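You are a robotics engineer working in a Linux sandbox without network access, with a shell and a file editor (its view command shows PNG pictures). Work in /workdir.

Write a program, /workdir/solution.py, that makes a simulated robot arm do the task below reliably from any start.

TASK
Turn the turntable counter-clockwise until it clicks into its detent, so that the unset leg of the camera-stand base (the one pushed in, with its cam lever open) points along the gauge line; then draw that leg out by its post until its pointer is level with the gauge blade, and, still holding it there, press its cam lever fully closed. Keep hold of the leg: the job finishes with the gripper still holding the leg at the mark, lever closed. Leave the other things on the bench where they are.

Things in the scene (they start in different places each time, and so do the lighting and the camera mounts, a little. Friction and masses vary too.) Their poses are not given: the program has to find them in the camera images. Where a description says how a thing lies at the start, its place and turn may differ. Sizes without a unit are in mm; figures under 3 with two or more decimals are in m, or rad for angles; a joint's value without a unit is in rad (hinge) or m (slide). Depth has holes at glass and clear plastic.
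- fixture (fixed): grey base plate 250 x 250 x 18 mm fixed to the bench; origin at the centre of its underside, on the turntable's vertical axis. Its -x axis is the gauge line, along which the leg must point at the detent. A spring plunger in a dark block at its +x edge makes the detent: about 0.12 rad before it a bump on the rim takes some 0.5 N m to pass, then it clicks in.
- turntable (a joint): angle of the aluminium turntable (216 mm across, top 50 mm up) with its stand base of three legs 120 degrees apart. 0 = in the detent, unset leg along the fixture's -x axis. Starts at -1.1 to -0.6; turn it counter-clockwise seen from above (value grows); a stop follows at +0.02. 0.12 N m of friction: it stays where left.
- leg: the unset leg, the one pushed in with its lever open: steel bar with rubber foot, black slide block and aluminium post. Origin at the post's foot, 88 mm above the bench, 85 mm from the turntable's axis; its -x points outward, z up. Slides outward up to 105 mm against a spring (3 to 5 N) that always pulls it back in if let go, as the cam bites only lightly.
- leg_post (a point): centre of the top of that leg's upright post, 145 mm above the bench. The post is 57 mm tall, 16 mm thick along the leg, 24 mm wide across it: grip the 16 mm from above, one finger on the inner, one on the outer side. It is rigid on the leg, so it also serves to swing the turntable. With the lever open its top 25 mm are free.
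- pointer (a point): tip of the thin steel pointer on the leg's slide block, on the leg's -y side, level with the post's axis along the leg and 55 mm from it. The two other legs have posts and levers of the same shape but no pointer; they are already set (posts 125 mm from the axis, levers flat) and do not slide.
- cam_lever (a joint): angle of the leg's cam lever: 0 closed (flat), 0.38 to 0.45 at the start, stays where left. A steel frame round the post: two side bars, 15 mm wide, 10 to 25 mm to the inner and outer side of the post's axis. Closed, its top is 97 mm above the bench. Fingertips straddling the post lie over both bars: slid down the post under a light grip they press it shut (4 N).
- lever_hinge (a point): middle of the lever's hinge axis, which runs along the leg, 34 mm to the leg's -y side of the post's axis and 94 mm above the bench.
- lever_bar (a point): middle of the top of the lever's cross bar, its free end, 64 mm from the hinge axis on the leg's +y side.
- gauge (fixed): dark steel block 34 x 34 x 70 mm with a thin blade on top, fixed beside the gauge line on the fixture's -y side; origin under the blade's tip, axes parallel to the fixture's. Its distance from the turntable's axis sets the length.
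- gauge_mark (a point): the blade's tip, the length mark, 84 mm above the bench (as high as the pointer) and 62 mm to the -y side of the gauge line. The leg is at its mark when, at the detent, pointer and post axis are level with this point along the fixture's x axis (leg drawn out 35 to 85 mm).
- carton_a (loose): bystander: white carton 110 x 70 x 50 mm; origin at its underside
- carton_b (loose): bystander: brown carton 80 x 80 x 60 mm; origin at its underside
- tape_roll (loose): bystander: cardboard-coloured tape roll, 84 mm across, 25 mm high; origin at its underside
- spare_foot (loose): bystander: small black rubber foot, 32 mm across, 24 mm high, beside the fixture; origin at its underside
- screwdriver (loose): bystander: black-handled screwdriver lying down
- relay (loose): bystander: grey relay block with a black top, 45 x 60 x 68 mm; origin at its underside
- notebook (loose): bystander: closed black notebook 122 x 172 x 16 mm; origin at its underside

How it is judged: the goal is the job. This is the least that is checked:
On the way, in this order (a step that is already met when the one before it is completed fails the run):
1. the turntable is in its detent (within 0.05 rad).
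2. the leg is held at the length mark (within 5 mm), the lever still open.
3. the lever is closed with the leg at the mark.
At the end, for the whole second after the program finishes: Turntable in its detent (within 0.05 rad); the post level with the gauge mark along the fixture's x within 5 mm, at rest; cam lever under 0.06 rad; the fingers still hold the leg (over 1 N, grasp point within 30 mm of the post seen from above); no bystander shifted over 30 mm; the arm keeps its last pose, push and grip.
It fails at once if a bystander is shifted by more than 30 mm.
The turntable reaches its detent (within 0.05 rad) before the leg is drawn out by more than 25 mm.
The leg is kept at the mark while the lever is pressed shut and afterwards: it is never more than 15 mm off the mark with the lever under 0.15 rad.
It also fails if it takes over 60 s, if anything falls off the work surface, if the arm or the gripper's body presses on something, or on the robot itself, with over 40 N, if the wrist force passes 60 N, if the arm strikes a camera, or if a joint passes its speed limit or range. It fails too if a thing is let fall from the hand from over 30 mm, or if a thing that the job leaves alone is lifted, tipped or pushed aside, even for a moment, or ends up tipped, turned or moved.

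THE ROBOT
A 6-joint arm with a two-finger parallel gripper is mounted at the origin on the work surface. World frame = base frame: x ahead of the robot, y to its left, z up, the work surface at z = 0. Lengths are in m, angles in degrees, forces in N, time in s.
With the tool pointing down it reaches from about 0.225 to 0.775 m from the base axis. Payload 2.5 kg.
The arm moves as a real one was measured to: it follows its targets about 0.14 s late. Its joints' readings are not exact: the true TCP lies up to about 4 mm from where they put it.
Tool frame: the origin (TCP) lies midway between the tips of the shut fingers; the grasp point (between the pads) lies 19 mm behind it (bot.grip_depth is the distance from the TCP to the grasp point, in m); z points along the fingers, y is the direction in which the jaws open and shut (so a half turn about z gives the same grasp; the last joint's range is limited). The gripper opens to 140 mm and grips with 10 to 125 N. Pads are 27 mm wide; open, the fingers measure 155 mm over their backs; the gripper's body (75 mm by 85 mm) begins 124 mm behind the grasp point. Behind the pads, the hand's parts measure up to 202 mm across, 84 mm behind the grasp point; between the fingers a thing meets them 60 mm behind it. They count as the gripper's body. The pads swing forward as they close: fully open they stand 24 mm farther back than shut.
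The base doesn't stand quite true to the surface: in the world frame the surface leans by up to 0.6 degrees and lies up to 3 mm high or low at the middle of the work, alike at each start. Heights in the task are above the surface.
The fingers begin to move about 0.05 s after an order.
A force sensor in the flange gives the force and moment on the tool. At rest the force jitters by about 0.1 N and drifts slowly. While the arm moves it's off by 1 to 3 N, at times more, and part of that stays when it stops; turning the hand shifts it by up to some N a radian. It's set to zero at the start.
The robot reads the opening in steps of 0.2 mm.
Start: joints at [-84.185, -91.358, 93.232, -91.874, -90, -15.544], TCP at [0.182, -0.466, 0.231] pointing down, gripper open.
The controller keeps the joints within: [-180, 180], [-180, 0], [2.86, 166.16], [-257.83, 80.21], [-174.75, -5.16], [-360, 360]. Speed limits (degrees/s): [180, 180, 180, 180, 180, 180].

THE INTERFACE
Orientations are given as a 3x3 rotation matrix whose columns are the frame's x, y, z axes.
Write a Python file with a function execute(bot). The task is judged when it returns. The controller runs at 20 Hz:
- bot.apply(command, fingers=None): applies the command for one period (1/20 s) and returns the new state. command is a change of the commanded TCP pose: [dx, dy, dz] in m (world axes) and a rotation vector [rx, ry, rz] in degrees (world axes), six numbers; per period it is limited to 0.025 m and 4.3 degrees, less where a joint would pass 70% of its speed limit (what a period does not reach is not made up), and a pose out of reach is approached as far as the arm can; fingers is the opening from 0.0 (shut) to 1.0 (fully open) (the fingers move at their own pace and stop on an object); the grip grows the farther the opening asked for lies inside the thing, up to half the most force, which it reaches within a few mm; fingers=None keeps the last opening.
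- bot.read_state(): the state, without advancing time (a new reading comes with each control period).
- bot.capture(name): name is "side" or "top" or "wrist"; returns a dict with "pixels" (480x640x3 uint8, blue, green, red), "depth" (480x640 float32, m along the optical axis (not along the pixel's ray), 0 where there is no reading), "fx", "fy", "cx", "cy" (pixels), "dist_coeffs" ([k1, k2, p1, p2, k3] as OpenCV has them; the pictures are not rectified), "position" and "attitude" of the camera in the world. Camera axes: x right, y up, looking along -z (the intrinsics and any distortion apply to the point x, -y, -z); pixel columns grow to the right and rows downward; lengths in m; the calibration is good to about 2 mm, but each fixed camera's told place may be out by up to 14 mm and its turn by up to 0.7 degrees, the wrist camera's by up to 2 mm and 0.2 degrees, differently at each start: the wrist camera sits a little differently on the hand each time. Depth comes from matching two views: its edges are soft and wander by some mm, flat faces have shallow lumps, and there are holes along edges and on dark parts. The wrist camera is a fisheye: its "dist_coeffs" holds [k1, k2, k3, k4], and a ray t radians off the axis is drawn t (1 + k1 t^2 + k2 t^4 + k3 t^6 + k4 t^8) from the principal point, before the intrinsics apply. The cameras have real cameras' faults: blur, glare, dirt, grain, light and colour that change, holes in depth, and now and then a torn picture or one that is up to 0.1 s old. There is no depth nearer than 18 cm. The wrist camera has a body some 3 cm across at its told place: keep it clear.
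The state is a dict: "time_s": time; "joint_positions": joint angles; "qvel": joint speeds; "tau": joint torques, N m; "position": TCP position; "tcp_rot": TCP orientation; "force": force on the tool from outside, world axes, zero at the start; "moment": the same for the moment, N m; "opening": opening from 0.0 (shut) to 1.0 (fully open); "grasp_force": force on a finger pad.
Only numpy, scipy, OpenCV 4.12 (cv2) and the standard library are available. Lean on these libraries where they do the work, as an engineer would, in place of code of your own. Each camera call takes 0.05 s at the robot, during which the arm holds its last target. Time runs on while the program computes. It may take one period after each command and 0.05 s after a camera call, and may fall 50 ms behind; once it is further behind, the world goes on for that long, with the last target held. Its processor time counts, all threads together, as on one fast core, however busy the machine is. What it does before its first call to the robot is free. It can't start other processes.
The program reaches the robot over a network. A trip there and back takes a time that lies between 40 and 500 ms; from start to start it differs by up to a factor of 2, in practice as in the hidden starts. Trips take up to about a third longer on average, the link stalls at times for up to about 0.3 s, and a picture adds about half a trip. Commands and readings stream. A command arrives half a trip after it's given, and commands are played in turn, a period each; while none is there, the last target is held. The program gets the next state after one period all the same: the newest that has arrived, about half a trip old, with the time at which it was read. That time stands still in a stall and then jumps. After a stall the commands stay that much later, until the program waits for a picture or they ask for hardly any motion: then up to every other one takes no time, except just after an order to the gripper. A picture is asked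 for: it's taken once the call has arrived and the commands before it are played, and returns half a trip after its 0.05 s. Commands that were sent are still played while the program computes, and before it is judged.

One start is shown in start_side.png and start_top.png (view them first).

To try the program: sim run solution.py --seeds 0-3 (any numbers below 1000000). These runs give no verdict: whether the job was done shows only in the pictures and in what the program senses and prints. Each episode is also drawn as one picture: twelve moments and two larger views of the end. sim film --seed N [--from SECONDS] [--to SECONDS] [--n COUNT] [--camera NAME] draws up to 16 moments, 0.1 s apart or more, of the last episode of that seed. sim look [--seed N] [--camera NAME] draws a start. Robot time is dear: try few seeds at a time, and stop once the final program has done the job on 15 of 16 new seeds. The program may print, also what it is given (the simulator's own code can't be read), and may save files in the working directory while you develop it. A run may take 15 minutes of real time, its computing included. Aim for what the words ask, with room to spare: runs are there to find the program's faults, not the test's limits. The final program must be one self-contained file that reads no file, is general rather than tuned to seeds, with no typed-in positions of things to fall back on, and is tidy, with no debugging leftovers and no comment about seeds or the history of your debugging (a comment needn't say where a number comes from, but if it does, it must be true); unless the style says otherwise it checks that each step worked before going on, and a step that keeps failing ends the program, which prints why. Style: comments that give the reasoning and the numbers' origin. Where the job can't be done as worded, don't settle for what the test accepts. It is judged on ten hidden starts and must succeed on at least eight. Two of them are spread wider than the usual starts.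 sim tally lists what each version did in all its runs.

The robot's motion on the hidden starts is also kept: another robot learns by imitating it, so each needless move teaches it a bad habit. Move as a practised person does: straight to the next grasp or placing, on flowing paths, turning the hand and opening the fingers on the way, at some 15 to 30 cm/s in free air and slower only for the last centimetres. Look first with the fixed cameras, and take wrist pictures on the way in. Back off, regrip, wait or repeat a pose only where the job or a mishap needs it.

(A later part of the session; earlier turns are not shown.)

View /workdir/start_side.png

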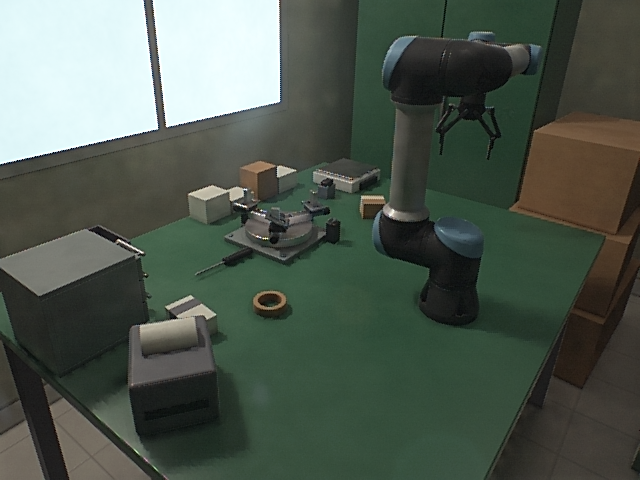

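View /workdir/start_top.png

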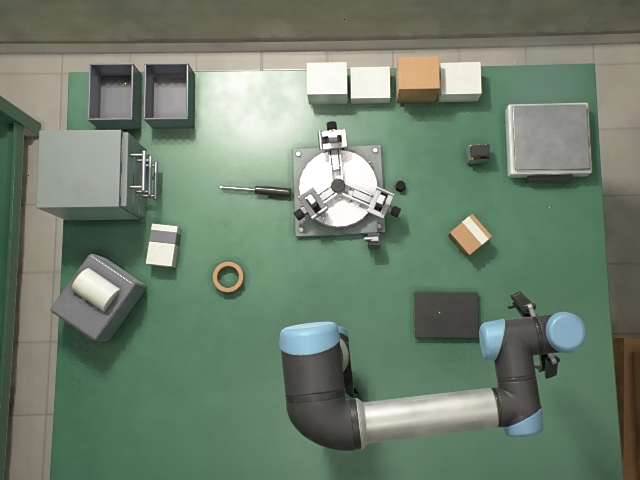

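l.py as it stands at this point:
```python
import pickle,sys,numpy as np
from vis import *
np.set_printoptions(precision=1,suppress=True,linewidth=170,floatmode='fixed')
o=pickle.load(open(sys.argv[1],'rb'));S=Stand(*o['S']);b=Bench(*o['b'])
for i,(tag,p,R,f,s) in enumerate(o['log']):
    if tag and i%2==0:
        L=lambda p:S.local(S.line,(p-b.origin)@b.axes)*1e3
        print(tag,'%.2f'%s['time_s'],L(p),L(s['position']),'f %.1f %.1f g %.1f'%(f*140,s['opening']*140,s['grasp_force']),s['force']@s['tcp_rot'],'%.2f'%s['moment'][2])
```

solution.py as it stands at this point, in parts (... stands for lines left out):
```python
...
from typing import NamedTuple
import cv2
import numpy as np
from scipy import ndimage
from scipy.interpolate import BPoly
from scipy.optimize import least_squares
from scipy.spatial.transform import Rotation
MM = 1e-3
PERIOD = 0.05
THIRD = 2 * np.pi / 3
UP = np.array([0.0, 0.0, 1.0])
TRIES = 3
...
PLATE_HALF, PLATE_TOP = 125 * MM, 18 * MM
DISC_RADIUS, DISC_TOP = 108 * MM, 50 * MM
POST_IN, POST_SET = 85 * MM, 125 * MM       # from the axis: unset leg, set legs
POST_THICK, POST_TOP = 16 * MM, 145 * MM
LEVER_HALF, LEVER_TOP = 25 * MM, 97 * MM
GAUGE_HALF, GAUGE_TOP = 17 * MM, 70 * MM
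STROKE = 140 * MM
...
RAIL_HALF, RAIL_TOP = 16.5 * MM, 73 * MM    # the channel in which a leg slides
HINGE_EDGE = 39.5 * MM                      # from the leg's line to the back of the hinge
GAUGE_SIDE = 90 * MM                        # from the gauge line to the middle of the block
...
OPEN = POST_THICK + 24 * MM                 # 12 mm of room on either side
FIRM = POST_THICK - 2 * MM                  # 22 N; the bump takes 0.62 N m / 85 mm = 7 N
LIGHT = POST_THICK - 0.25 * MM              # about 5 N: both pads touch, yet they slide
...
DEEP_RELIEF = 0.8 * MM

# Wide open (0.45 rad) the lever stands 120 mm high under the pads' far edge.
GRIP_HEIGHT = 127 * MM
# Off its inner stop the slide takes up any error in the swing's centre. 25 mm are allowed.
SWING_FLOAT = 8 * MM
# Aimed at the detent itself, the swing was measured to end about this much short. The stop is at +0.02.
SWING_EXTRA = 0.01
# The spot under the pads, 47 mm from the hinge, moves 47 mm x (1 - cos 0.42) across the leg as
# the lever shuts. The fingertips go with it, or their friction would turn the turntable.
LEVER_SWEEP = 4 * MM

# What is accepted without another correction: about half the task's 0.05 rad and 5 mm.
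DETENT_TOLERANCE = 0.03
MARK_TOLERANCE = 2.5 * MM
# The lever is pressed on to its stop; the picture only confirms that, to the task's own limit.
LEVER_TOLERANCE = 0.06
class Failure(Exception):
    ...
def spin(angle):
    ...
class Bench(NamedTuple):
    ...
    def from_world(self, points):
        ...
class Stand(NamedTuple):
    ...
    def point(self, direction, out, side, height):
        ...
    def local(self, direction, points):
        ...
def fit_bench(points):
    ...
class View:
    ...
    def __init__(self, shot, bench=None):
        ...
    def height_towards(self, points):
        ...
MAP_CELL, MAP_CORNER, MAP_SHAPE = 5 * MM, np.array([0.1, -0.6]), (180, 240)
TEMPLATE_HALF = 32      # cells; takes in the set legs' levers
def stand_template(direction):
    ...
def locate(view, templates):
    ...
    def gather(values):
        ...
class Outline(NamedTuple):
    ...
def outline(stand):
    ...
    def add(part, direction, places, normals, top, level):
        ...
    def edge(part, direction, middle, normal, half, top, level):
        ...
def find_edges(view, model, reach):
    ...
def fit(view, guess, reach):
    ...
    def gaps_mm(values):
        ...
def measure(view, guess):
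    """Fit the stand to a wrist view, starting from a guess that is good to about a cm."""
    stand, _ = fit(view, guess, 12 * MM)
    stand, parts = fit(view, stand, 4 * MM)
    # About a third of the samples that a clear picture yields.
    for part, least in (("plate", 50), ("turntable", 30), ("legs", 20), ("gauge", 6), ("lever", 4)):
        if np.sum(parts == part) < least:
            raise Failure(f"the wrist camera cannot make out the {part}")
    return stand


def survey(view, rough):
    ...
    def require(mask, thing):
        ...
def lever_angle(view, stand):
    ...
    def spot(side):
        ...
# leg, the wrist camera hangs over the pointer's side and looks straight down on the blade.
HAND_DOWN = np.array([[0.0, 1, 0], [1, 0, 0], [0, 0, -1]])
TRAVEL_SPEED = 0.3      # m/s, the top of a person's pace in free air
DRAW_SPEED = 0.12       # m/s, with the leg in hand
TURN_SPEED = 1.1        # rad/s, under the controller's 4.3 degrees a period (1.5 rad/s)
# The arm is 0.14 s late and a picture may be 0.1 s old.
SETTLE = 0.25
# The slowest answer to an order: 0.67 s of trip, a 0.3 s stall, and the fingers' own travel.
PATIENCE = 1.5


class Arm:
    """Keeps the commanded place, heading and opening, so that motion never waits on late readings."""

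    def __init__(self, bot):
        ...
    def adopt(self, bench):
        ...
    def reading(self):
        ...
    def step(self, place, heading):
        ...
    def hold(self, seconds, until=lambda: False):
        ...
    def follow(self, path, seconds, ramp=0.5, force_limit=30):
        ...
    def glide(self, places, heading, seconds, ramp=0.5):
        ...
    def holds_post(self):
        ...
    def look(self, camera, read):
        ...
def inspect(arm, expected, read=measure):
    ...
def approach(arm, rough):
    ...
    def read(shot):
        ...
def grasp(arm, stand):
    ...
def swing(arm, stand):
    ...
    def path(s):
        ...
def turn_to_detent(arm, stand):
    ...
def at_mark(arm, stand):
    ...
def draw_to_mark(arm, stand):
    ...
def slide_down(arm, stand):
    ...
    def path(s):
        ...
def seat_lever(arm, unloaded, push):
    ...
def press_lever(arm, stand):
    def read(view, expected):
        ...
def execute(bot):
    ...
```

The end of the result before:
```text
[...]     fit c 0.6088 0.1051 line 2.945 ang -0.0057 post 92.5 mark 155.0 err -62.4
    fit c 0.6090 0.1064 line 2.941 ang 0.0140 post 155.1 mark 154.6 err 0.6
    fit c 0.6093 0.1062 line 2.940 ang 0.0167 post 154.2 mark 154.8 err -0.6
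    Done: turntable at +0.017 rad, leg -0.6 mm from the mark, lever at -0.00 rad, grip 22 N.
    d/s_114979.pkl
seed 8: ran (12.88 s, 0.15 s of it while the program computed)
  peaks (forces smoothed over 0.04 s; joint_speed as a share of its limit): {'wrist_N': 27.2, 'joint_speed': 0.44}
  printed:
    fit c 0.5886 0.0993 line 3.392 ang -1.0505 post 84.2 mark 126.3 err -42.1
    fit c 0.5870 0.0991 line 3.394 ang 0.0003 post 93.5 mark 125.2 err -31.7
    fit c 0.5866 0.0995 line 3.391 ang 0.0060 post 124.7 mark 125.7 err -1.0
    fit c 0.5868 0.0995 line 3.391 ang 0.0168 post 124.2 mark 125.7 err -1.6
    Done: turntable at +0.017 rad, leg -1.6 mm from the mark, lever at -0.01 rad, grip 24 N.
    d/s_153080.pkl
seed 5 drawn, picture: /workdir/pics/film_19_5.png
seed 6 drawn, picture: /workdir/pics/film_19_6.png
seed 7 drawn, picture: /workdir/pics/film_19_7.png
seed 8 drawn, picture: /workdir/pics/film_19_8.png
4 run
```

```bash
cd /workdir; cat > ed.py <<'E'
s=open('solution.py').read()
def rep(a,b):
    global s
    assert s.count(a)==1,a
    s=s.replace(a,b)
rep('''# The spot under the pads, 47 mm from the hinge, moves 47 mm x (1 - cos 0.42) across the leg as
# the lever shuts. The fingertips go with it, or their friction would turn the turntable.
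LEVER_SWEEP = 4 * MM''','''# The pads meet the lever 47 mm beside its hinge, on a face 3 mm above the hinge's axis. As it shuts,
# that spot moves (47 + 3 sin 0.42) / cos 0.42 - 47 mm across the leg. The fingertips go with it, or
# their friction would turn the turntable.
LEVER_SWEEP = 6 * MM''')
rep('''    # About a third of the samples that a clear picture yields.''','''    # A clear picture yields at least twice as many samples of each part.''')
rep('''# The slowest answer to an order: 0.67 s of trip, a 0.3 s stall, and the fingers' own travel.''','''# The slowest answer to an order: a trip of 0.5 s and a third, a 0.3 s stall, and the fingers' travel.''')
open('solution.py','w').write(s)
E
python3 ed.py; cat solution.py wrap.py > dev.py; sim run dev.py --seeds 6-7; sed -n '/^# -* moving/,$p' solution.py; python3 l.py d/s_157084.pkl | grep -E '^1' | head -18
```

```bash
cd /workdir; cat > st.py <<'E'
# offline stress of the survey: bad rough guesses, extra depth holes
import glob,pickle
from solution import *
rng=np.random.default_rng(0);E=[];bad=0
for f in glob.glob('d/s_*'):
    o=pickle.load(open(f,'rb'));S=Stand(*o['fits'][0])
    for i in range(15):
        w=dict(o['w'][0]);n=cv2.GaussianBlur(rng.normal(size=(480,640)),(0,0),2.5);w['depth']=np.where(n>np.quantile(n,.8),0,w['depth'])
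        a=rng.uniform(0,7);r=S._replace(x=S.x+.045*np.cos(a),y=S.y+.045*np.sin(a),leg=S.leg+rng.choice([-.14,.14]),line=0.,mark=0.)
        try:E.append(np.array(survey(View(w),r))-S)
        except Failure as e:bad+=1;print(e)
print(bad,len(E),np.abs(E).max(0).round(4))
E
OMP_NUM_THREADS=1 python3 st.py
```

```text
seed 6: ran (13.84 s, 0.23 s of it while the program computed)
  peaks (forces smoothed over 0.04 s; joint_speed as a share of its limit): {'wrist_N': 27.37, 'joint_speed': 0.44}
  printed:
    fit c 0.5727 0.0365 line 3.056 ang -0.7547 post 85.1 mark 120.4 err -35.3
    fit c 0.5707 0.0362 line 3.064 ang -0.0046 post 92.8 mark 119.4 err -26.6
    fit c 0.5712 0.0364 line 3.064 ang -0.0016 post 120.4 mark 120.1 err 0.3
    fit c 0.5715 0.0366 line 3.064 ang 0.0092 post 119.6 mark 120.8 err -1.2
    Done: turntable at +0.009 rad, leg -1.2 mm from the mark, lever at -0.01 rad, grip 23 N.
    d/s_157084.pkl
seed 7: ran (13.76 s, 0.19 s of it while the program computed)
  peaks (forces smoothed over 0.04 s; joint_speed as a share of its limit): {'wrist_N': 27.12, 'joint_speed': 0.42}
  printed:
    fit c 0.6102 0.1049 line 2.935 ang -0.6935 post 85.2 mark 154.7 err -69.5
    fit c 0.6089 0.1052 line 2.946 ang -0.0028 post 92.5 mark 155.1 err -62.6
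    fit c 0.6089 0.1065 line 2.942 ang 0.0105 post 154.8 mark 154.6 err 0.3
    fit c 0.6090 0.1063 line 2.943 ang 0.0071 post 154.6 mark 154.7 err -0.1
    Done: turntable at +0.007 rad, leg -0.1 mm from the mark, lever at -0.00 rad, grip 22 N.
    d/s_114979.pkl
seed 6 drawn, picture: /workdir/pics/film_21_6.png
seed 7 drawn, picture: /workdir/pics/film_21_7.png
2 run
# ---------------------------------------------------------------- moving

# The hand points down with its jaws along its heading. With the heading outward along the
# leg, the wrist camera hangs over the pointer's side and looks straight down on the blade.
HAND_DOWN = np.array([[0.0, 1, 0], [1, 0, 0], [0, 0, -1]])
TRAVEL_SPEED = 0.3      # m/s, the top of a person's pace in free air
DRAW_SPEED = 0.12       # m/s, with the leg in hand
TURN_SPEED = 1.1        # rad/s, under the controller's 4.3 degrees a period (1.5 rad/s)
# The arm is 0.14 s late and a picture may be 0.1 s old.
SETTLE = 0.25
# The slowest answer to an order: a trip of 0.5 s and a third, a 0.3 s stall, and the fingers' travel.
PATIENCE = 1.5


class Arm:
    """Keeps the commanded place, heading and opening, so that motion never waits on late readings."""

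    def __init__(self, bot):
        self.bot = bot
        self.state = bot.read_state()
        self.bench = Bench(np.zeros(3), np.eye(3))      # until the wrist camera has seen it
        self.sent = np.array(self.state["position"]), np.array(self.state["tcp_rot"])
        self.place = self.sent[0]
        self.heading = np.arctan2(self.sent[1][1, 1], self.sent[1][0, 1]) % (2 * np.pi)
        self.opening = STROKE

    def adopt(self, bench):
        """Work in this bench's frame from now on."""
        self.bench = bench
        self.place = bench.from_world(self.sent[0])

    def reading(self):
        """Where the joints say the fingertips are."""
        return self.bench.from_world(self.state["position"])

    def step(self, place, heading):
        position = self.bench.origin + self.bench.axes @ place
        attitude = self.bench.axes @ spin(heading) @ HAND_DOWN
        turn = Rotation.from_matrix(attitude @ self.sent[1].T).as_rotvec(degrees=True)
        self.state = self.bot.apply(np.r_[position - self.sent[0], turn], self.opening / STROKE)
        self.sent, self.place, self.heading = (position, attitude), place, heading

    def hold(self, seconds, until=lambda: False):
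        """Stay put for at most this long; returns whether `until` came true."""
        for _ in range(round(seconds / PERIOD)):
            self.step(self.place, self.heading)
            if until():
                return True
        return False

    def follow(self, path, seconds, ramp=0.5, force_limit=30):
        """Run along path(0..1) -> (place, heading), easing in and out over `ramp` of the time each.

        The force limit is half the wrist's 60 N, because the news of it comes late.
        """
        count = int(np.ceil(seconds / PERIOD))
        time = (np.arange(count) + 0.5) / count
        speed = np.sin(np.pi / 2 * np.minimum(1, np.minimum(time, 1 - time) / ramp)) ** 2
        for progress in np.minimum(1, np.cumsum(speed) / speed.sum()):
            self.step(*path(progress))
            if np.linalg.norm(self.state["force"]) > force_limit:
                self.step(self.reading(), self.heading)     # take the load off
                raise Failure(f"the hand met more than {force_limit} N on its way")

    def glide(self, places, heading, seconds, ramp=0.5):
        """Move to the last of `places` on the Bezier curve they span, turning the hand on the way."""
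        poses = [np.r_[self.place, self.heading]] + [np.r_[place, heading] for place in places]
        curve = BPoly(np.array(poses)[:, None], [0, 1])
        self.follow(lambda s: (curve(s)[:3], curve(s)[3]), seconds, ramp)

    def holds_post(self):
        return self.state["grasp_force"] > 10 and abs(self.state["opening"] * STROKE - POST_THICK) < 3 * MM

    def look(self, camera, read):
        """Return read(picture), taking another picture if one cannot be read."""
        if camera == "wrist":
            self.hold(SETTLE)
        for _ in range(TRIES - 1):
            try:
                return read(self.bot.capture(camera))
            except Failure:
                continue
        return read(self.bot.capture(camera))


# ---------------------------------------------------------------- the job

def inspect(arm, expected, read=measure):
    """Read a wrist view of the stand, and make sure that the post is still in hand."""
    seen = arm.look("wrist", lambda shot: read(View(shot, arm.bench), expected))
    if not arm.hold(PATIENCE, arm.holds_post):
        raise Failure("the post has slipped from the fingers")
    return seen


def approach(arm, rough):
    """Travel to just short of the post and measure the stand from there."""
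    def read(shot):
        view = View(shot)
        return survey(view, rough), view.bench

    # This lies on the way in, and the camera sees 255 mm to the side of the leg from it:
    # the gauge's far corner is at most 210 mm away, and the top camera may be 40 mm out.
    lookout = rough.point(rough.leg, POST_IN, 45 * MM, POST_TOP + 75 * MM)
    arm.opening = STROKE        # half-closed fingers would hide the lever or the post
    ramp = 0.2
    cruise = max(np.linalg.norm(lookout - arm.place) / TRAVEL_SPEED, abs(rough.leg - arm.heading) / TURN_SPEED)
    arm.glide([lookout], rough.leg, max(0.6, cruise / (1 - ramp)), ramp)
    try:
        stand, bench = arm.look("wrist", read)
    except Failure:     # something is out of the picture or hidden: take a wider view
        arm.glide([lookout + 80 * MM * UP], rough.leg, 0.7)
        stand, bench = arm.look("wrist", read)
    arm.adopt(bench)
    return stand


def grasp(arm, stand):
    """Swoop onto the post and grip it; after a miss, rise and look again."""
    for _ in range(TRIES):
        stand = approach(arm, stand)
        # 2 mm outward, so that the closing fingers ease the leg out rather than jam it on its stop;
        # and to the side by half the way that the pads will later travel across the post.
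        grip = stand.point(stand.leg, POST_IN + 2 * MM, LEVER_SWEEP / 2, GRIP_HEIGHT)
        above = grip + 50 * MM * UP
        arm.opening = OPEN
        arm.glide([above, grip], stand.leg, 1.0)
        arm.hold(PERIOD)        # with the fingers' own delay, the arm has caught up when they touch
        arm.opening = FIRM
        if arm.hold(PATIENCE, arm.holds_post):
            return stand
        arm.opening = OPEN
        arm.glide([above], stand.leg, 0.7)
    raise Failure("the fingers do not get hold of the post")


def swing(arm, stand):
    """Carry the post round the axis to the gauge line, keeping the pads flat on it."""
    out, side, height = stand.local(stand.leg, arm.place)
    turn = stand.line - stand.leg + SWING_EXTRA
    draw = POST_IN + SWING_FLOAT - stand.post
    heading = arm.heading

    def path(s):
        return stand.point(stand.leg + s * turn, out + s * draw, side, height), heading + s * (stand.line - heading)

    arm.follow(path, 0.5 + abs(turn) / TURN_SPEED, ramp=0.4)


def turn_to_detent(arm, stand):
    """Swing, and see that the turntable is in its detent before the leg is drawn."""
    for _ in range(TRIES):
        swing(arm, stand)
        stand = inspect(arm, stand._replace(leg=stand.line, post=POST_IN + SWING_FLOAT))
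        if abs(stand.line - stand.leg) < DETENT_TOLERANCE:
            return stand
    raise Failure(f"the turntable stays {stand.leg - stand.line:+.3f} rad off its detent")


def at_mark(arm, stand):
    """The hand's place that puts the post on the gauge line with the pointer level with the blade."""
    return arm.place + stand.point(stand.line, stand.mark, 0, 0) - stand.point(stand.leg, stand.post, 0, 0)


def draw_to_mark(arm, stand):
    """Draw the leg out, and see that it is at the mark before the lever is touched."""
    for _ in range(TRIES):
        arm.glide([at_mark(arm, stand)], stand.line, 0.4 + abs(stand.mark - stand.post) / DRAW_SPEED)
        stand = inspect(arm, stand._replace(leg=stand.line, post=stand.mark))
        if abs(stand.mark - stand.post) < MARK_TOLERANCE:
            return stand
    raise Failure(f"the leg stays {(stand.post - stand.mark) / MM:+.1f} mm off the mark")


def slide_down(arm, stand):
    """Slide the fingertips down to the closed lever's height, taking out the last error in length."""
    start, heading = arm.place, arm.heading
    end = at_mark(arm, stand) + spin(stand.line) @ [0, -LEVER_SWEEP, LEVER_TOP - start[2]]

    def path(s):
        arm.opening = LIGHT + s * DEEP_RELIEF
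        return start + s * (end - start), heading

    arm.follow(path, 0.9, force_limit=40)       # 10 N more than usual, for the drag and the lever


def seat_lever(arm, unloaded, push):
    """Creep on until the lever's stop answers with `push` N more than `unloaded`, then ease off.

    The stop has to be felt for: the camera's mount leaves its height some 2 mm uncertain. The
    arm was measured to yield 1 mm per 12 to 18 N, so a target never set more than 2.4 mm under
    the last reading bounds the force however late that reading is.
    """
    for waited in np.arange(0, 4, PERIOD):
        if arm.state["force"][2] - unloaded > push:
            arm.step(np.r_[arm.place[:2], arm.reading()[2] - 1.4 * MM], arm.heading)
            return
        lead = (2.4 + 0.4 * max(0, waited - 2)) * MM    # more only if the arm proves softer
        sink = np.clip(arm.place[2] - (arm.reading()[2] - lead), 0, 0.4 * MM)
        arm.step(arm.place - sink * UP, arm.heading)
        if arm.reading()[2] < LEVER_TOP - 8 * MM:
            break
    raise Failure("the fingertips do not find the lever's stop")


def press_lever(arm, stand):
    def read(view, expected):
        seen = measure(view, expected)
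        return seen, lever_angle(view, seen)

    unloaded = arm.state["force"][2]
    slide_down(arm, stand)
    for attempt in range(TRIES):
        # The pads' drag and the lever's 4 N come to about 10 N; well over that is the stop.
        arm.opening = LIGHT + DEEP_RELIEF
        seat_lever(arm, unloaded, push=18 + 4 * attempt)
        arm.opening = FIRM + DEEP_RELIEF
        stand, lever = inspect(arm, stand._replace(post=stand.mark), read)
        if abs(stand.mark - stand.post) > MARK_TOLERANCE:
            arm.glide([at_mark(arm, stand)], arm.heading, 0.4)      # the cam bites only lightly
        elif lever < LEVER_TOLERANCE:
            break
    else:
        raise Failure(f"after pressing, the lever is at {lever:.2f} rad "
                      f"and the leg {(stand.post - stand.mark) / MM:+.1f} mm off the mark")
    if stand.line - stand.leg > DETENT_TOLERANCE:       # the other way its stop holds it
        raise Failure("the turntable has left its detent")
    return stand, lever


def execute(bot):
    # Made before the first call to the robot, while time is free.
    templates = {direction: stand_template(direction) for direction in np.radians(np.arange(0, 360, 5))}
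    arm = Arm(bot)
    try:
        stand = arm.look("top", lambda shot: locate(View(shot), templates))
        stand = grasp(arm, stand)
        stand = turn_to_detent(arm, stand)
        stand = draw_to_mark(arm, stand)
        stand, lever = press_lever(arm, stand)
    except Failure as failure:
        print(f"Stopped: {failure}.")
    else:
        print(f"Done: turntable at {stand.leg - stand.line:+.3f} rad, leg {(stand.post - stand.mark) / MM:+.1f} mm "
              f"from the mark, lever at {lever:+.2f} rad, grip {arm.state['grasp_force']:.0f} N.")
1 3.88 [ 84.3 -22.3 217.5] [ 84.6 -21.9 218.0] f 40.0 140.1 g 0.0 [ 1.4 -3.9  0.1] -0.05
1 4.02 [ 82.6 -25.3 214.1] [ 84.6 -21.9 218.0] f 40.0 140.1 g 0.0 [ 1.1 -3.9  0.3] -0.05
1 4.09 [ 78.9 -31.8 205.7] [ 84.5 -21.8 218.0] f 40.0 140.1 g 0.0 [ 1.0 -4.3  0.5] -0.04
1 4.20 [ 73.8 -40.6 192.1] [ 84.4 -22.0 217.8] f 40.0 115.6 g 0.0 [ 0.8 -3.9  0.3] -0.06
1 4.29 [ 69.0 -48.9 174.8] [ 83.8 -23.2 216.6] f 40.0 92.8 g 0.0 [ 1.5 -3.7 -0.5] -0.05
1 4.40 [ 65.7 -54.5 156.8] [ 81.3 -27.3 211.6] f 40.0 65.6 g 0.0 [ 0.7 -3.3 -0.7] -0.06
1 4.50 [ 64.2 -57.1 141.6] [ 77.2 -34.1 202.0] f 40.0 41.5 g 0.0 [ 1.4 -4.2 -1.0] -0.06
1 4.60 [ 63.8 -57.8 131.8] [ 73.0 -41.6 189.2] f 40.0 40.0 g 0.0 [ 1.8 -3.6 -1.2] -0.03
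1 4.72 [ 63.8 -57.9 127.6] [ 68.4 -49.3 171.8] f 40.0 40.0 g 0.0 [ 0.6 -3.0 -0.6] -0.04
1 4.81 [ 63.8 -57.9 127.0] [ 65.9 -53.9 156.5] f 40.0 40.0 g 0.0 [-0.0 -3.5  0.0] -0.05
1 4.88 [ 63.8 -57.9 127.0] [ 64.8 -56.1 145.5] f 14.0 40.0 g 0.0 [ 0.0 -2.9  0.4] -0.04
1 5.02 [ 63.8 -57.9 127.0] [ 64.1 -57.6 132.5] f 14.0 40.0 g 0.0 [ 0.6 -2.7 -0.3] -0.04
1 5.10 [ 63.8 -57.9 127.0] [ 63.9 -57.8 128.9] f 14.0 40.0 g 0.0 [ 0.6 -3.7  0.2] -0.06
1 5.20 [ 63.8 -57.9 127.0] [ 63.9 -57.9 127.4] f 14.0 35.9 g 0.0 [ 1.0 -3.4 -0.1] -0.05
1 5.32 [ 63.8 -57.9 127.0] [ 63.4 -57.6 127.4] f 14.0 14.8 g 21.2 [ 2.4 -5.6 -4.0] -0.21
1 5.39 [ 64.0 -57.7 127.0] [ 63.4 -57.5 127.4] f 14.0 14.8 g 21.9 [ 2.6 -5.3 -4.1] -0.20
1 5.51 [ 65.6 -56.3 127.0] [ 63.4 -57.5 127.4] f 14.0 14.8 g 21.9 [ 2.9 -5.3 -4.2] -0.20
1 5.60 [ 69.1 -52.8 127.0] [ 63.4 -57.5 127.4] f 14.0 14.8 g 21.9 [ 2.8 -5.1 -4.0] -0.20
```

```text
0 60 [0.0002 0.0003 0.0032 0.007  0.0009 0.0007]
```

```bash
cd /workdir; sim run solution.py --seeds 100-107
```

```text
seed 100: ran (13.52 s, 0.2 s of it while the program computed)
  peaks (forces smoothed over 0.04 s; joint_speed as a share of its limit): {'wrist_N': 27.09, 'joint_speed': 0.47}
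  printed:
    Done: turntable at +0.006 rad, leg -1.0 mm from the mark, lever at +0.01 rad, grip 22 N.
seed 101: ran (12.58 s, 0.17 s of it while the program computed)
  peaks (forces smoothed over 0.04 s; joint_speed as a share of its limit): {'wrist_N': 28.19, 'joint_speed': 0.39}
  printed:
    Done: turntable at +0.014 rad, leg -0.1 mm from the mark, lever at -0.01 rad, grip 22 N.
seed 102: ran (12.18 s, 0.17 s of it while the program computed)
  peaks (forces smoothed over 0.04 s; joint_speed as a share of its limit): {'wrist_N': 27.73, 'joint_speed': 0.41}
  printed:
    Done: turntable at +0.006 rad, leg -0.7 mm from the mark, lever at +0.01 rad, grip 21 N.
seed 103: ran (12.17 s, 0.25 s of it while the program computed)
  peaks (forces smoothed over 0.04 s; joint_speed as a share of its limit): {'wrist_N': 29.63, 'joint_speed': 0.39}
  printed:
    Done: turntable at +0.014 rad, leg -0.5 mm from the mark, lever at +0.00 rad, grip 25 N.
seed 104: ran (12.61 s, 0.18 s of it while the program computed)
  peaks (forces smoothed over 0.04 s; joint_speed as a share of its limit): {'wrist_N': 23.98, 'joint_speed': 0.44}
  printed:
    Done: turntable at +0.007 rad, leg +0.0 mm from the mark, lever at -0.00 rad, grip 24 N.
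seed 105: ran (14.12 s, 0.24 s of it while the program computed)
  peaks (forces smoothed over 0.04 s; joint_speed as a share of its limit): {'wrist_N': 27.75, 'joint_speed': 0.41}
  printed:
    Done: turntable at +0.014 rad, leg -0.5 mm from the mark, lever at +0.00 rad, grip 23 N.
seed 106: ran (13.24 s, 0.2 s of it while the program computed)
  peaks (forces smoothed over 0.04 s; joint_speed as a share of its limit): {'wrist_N': 24.05, 'joint_speed': 0.44}
  printed:
    Done: turntable at +0.007 rad, leg -0.7 mm from the mark, lever at +0.01 rad, grip 22 N.
seed 107: ran (13.32 s, 0.18 s of it while the program computed)
  peaks (forces smoothed over 0.04 s; joint_speed as a share of its limit): {'wrist_N': 25.0, 'joint_speed': 0.44}
  printed:
    Done: turntable at +0.020 rad, leg -1.2 mm from the mark, lever at +0.01 rad, grip 22 N.
seed 100 drawn, picture: /workdir/pics/film_29_100.png
seed 101 drawn, picture: /workdir/pics/film_29_101.png
seed 102 drawn, picture: /workdir/pics/film_29_102.png
seed 103 drawn, picture: /workdir/pics/film_29_103.png
seed 104 drawn, picture: /workdir/pics/film_29_104.png
seed 105 drawn, picture: /workdir/pics/film_29_105.png
seed 106 drawn, picture: /workdir/pics/film_29_106.png
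seed 107 drawn, picture: /workdir/pics/film_29_107.png
8 run
```

```bash
cd /workdir; sim run solution.py --seeds 108-115 | grep -v drawn; python3 - <<'E'
import cv2,glob,numpy as np
T=[]
for s in range(100,116):
    im=cv2.imread(sorted(glob.glob(f'pics/film_*_{s}.png'))[-1])[775:1000,175:400]
    im=cv2.resize(im,None,fx=2,fy=2,interpolation=cv2.INTER_CUBIC);cv2.putText(im,str(s),(5,22),0,.7,(0,255,255),2);T.append(im)
cv2.imwrite('a.png',np.vstack([np.hstack(T[i:i+4]) for i in range(0,16,4)]))
import shutil;shutil.copy(sorted(glob.glob('pics/film_*_107.png'))[-1],'b.png')
E
sim tally
```

View /workdir/a.png

View /workdir/b.png

```text
seed 108: ran (12.07 s, 0.2 s of it while the program computed)
  peaks (forces smoothed over 0.04 s; joint_speed as a share of its limit): {'wrist_N': 25.01, 'joint_speed': 0.43}
  printed:
    Done: turntable at +0.001 rad, leg -0.0 mm from the mark, lever at +0.01 rad, grip 21 N.
seed 109: ran (13.16 s, 0.23 s of it while the program computed)
  peaks (forces smoothed over 0.04 s; joint_speed as a share of its limit): {'wrist_N': 27.69, 'joint_speed': 0.45}
  printed:
    Done: turntable at +0.011 rad, leg -0.8 mm from the mark, lever at +0.02 rad, grip 23 N.
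seed 110: ran (14.07 s, 0.17 s of it while the program computed)
  peaks (forces smoothed over 0.04 s; joint_speed as a share of its limit): {'wrist_N': 24.92, 'joint_speed': 0.44}
  printed:
    Done: turntable at +0.008 rad, leg -0.2 mm from the mark, lever at -0.01 rad, grip 22 N.
seed 111: ran (12.88 s, 0.25 s of it while the program computed)
  peaks (forces smoothed over 0.04 s; joint_speed as a share of its limit): {'wrist_N': 25.53, 'joint_speed': 0.44}
  printed:
    Done: turntable at +0.016 rad, leg -0.6 mm from the mark, lever at -0.01 rad, grip 22 N.
seed 112: ran (13.42 s, 0.17 s of it while the program computed)
  peaks (forces smoothed over 0.04 s; joint_speed as a share of its limit): {'wrist_N': 27.37, 'joint_speed': 0.47}
  printed:
    Done: turntable at +0.015 rad, leg -0.2 mm from the mark, lever at +0.00 rad, grip 23 N.
seed 113: ran (12.78 s, 0.2 s of it while the program computed)
  peaks (forces smoothed over 0.04 s; joint_speed as a share of its limit): {'wrist_N': 27.24, 'joint_speed': 0.45}
  printed:
    Done: turntable at +0.017 rad, leg +0.0 mm from the mark, lever at -0.01 rad, grip 24 N.
seed 114: ran (11.18 s, 0.17 s of it while the program computed)
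  peaks (forces smoothed over 0.04 s; joint_speed as a share of its limit): {'wrist_N': 27.04, 'joint_speed': 0.39}
  printed:
    Done: turntable at +0.010 rad, leg -0.9 mm from the mark, lever at -0.01 rad, grip 22 N.
seed 115: ran (13.03 s, 0.16 s of it while the program computed)
  peaks (forces smoothed over 0.04 s; joint_speed as a share of its limit): {'wrist_N': 24.88, 'joint_speed': 0.42}
  printed:
    Done: turntable at +0.015 rad, leg -0.8 mm from the mark, lever at +0.00 rad, grip 21 N.
8 run
version 1, probe.py: 4 runs, on seeds 0-3; peak wrist force 0 N, highest fall 0 mm, largest shift of a thing to be left alone 0 mm
version 2, probe.py: 4 runs, on seeds 0-3; peak wrist force 2 N, highest fall 0 mm, largest shift of a thing to be left alone 0 mm
version 3, probe.py: 1 runs, on seeds 1; peak wrist force 41 N, highest fall 0 mm, largest shift of a thing to be left alone 0 mm
version 4, dev.py: 2 runs, on seeds 0-1; peak wrist force 30 N, highest fall 0 mm, largest shift of a thing to be left alone 0 mm
version 5, dev.py: 4 runs, on seeds 2-5; peak wrist force 31 N, highest fall 0 mm, largest shift of a thing to be left alone 0 mm
version 6, dev.py: 4 runs, on seeds 5-8; peak wrist force 28 N, highest fall 0 mm, largest shift of a thing to be left alone 0 mm
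version 7, dev.py: 2 runs, on seeds 6-7; peak wrist force 27 N, highest fall 0 mm, largest shift of a thing to be left alone 0 mm
version 8, solution.py as it stands: 16 runs, on seeds 100-115; peak wrist force 30 N, highest fall 0 mm, largest shift of a thing to be left alone 0 mm
```

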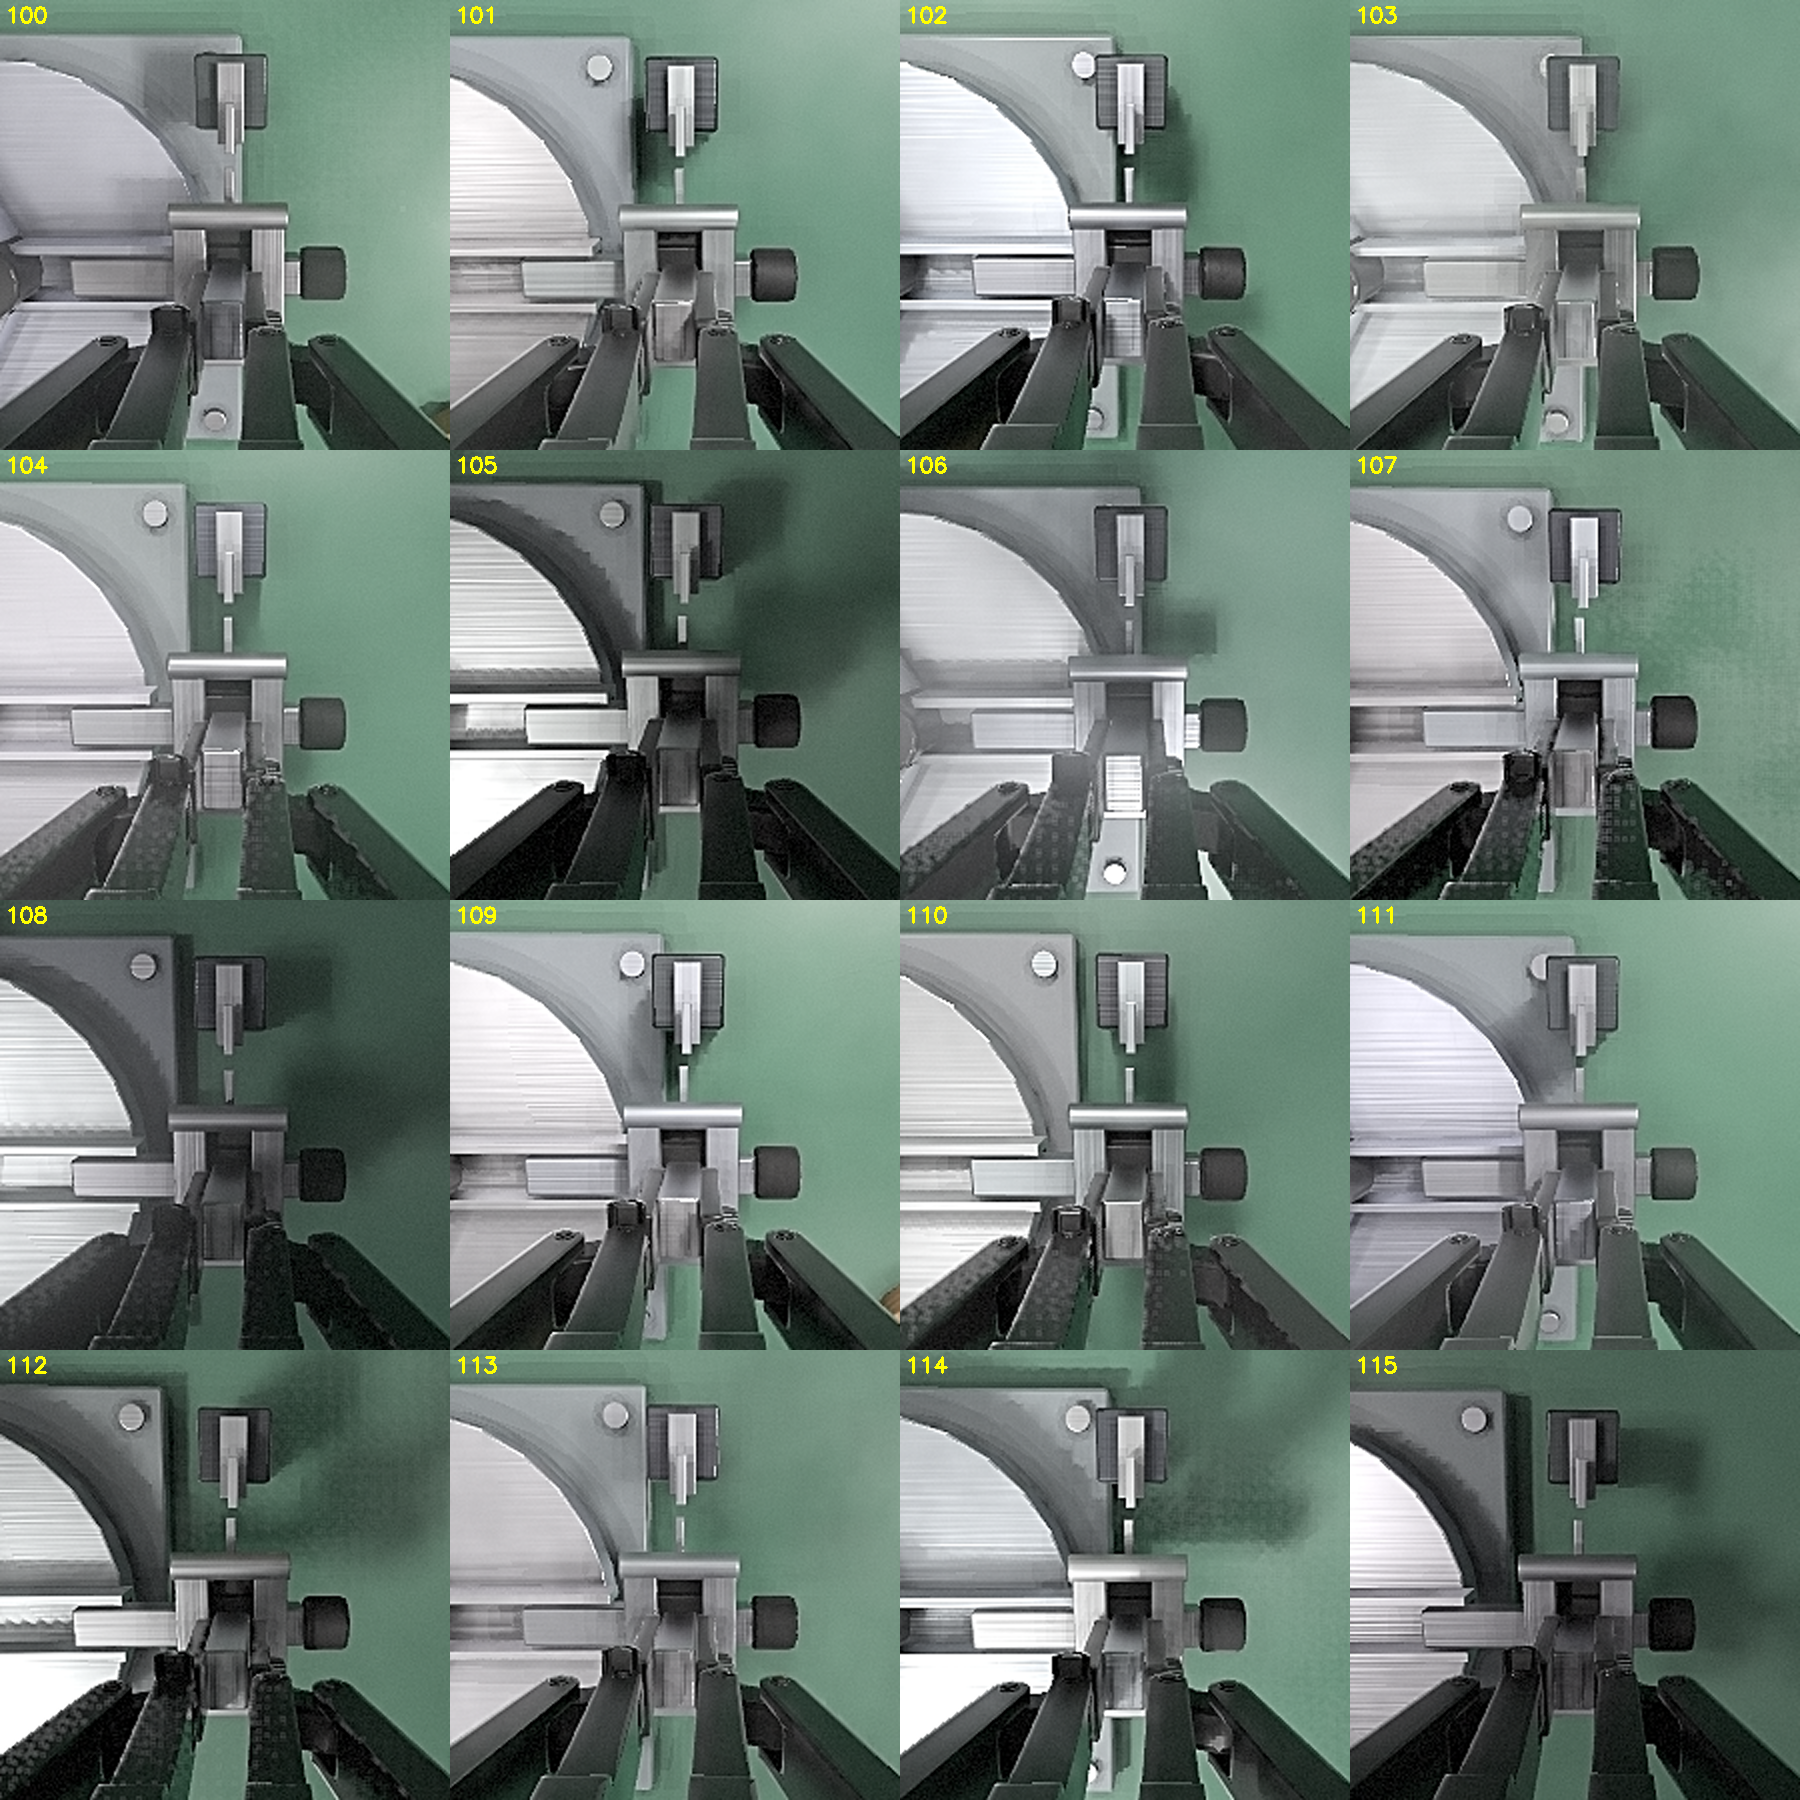

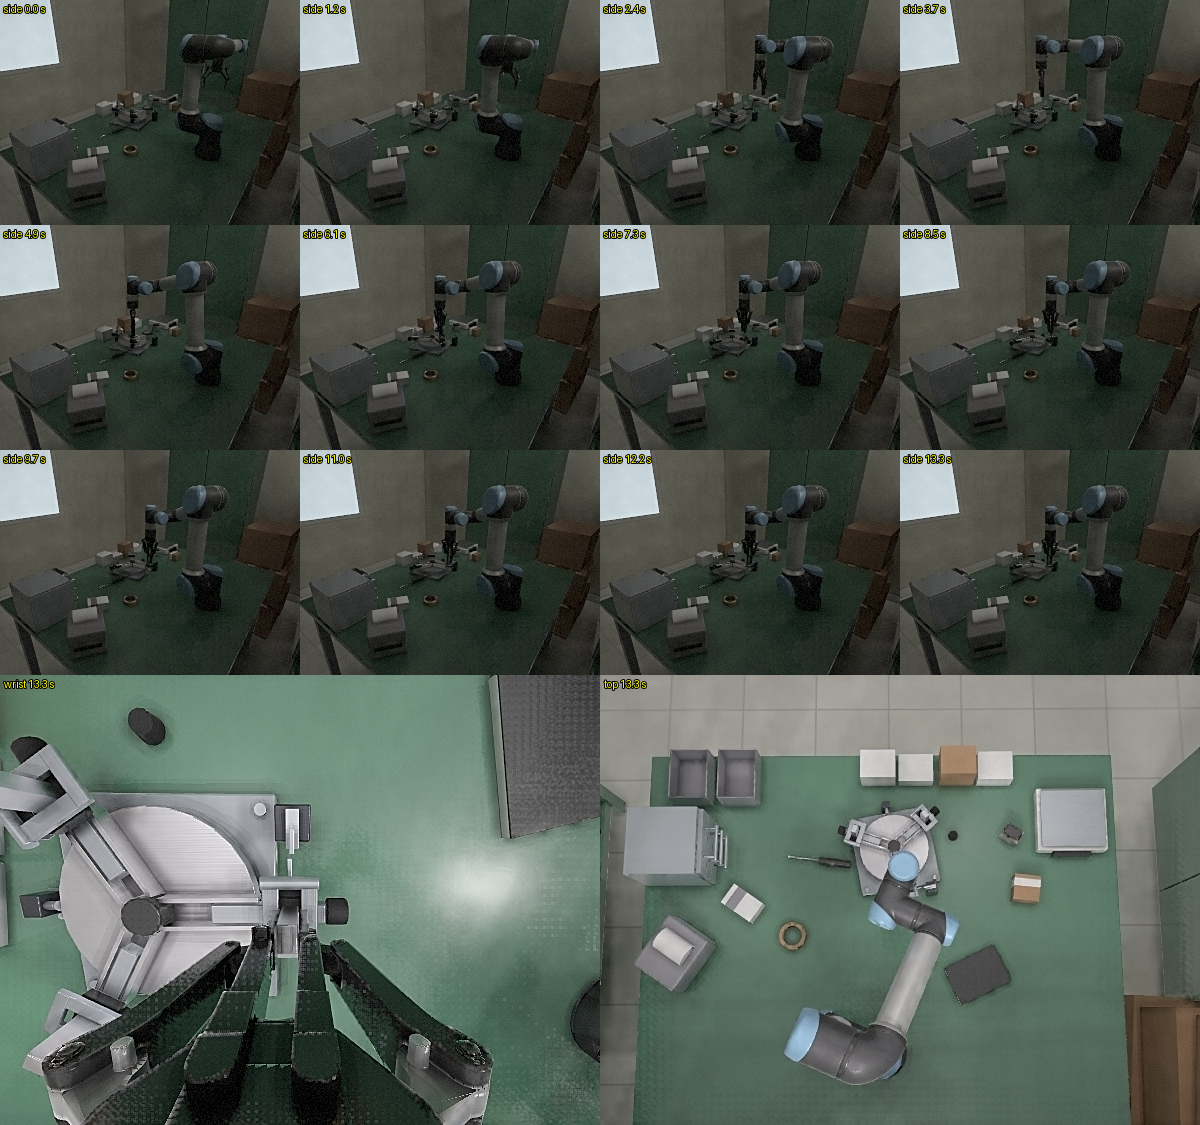

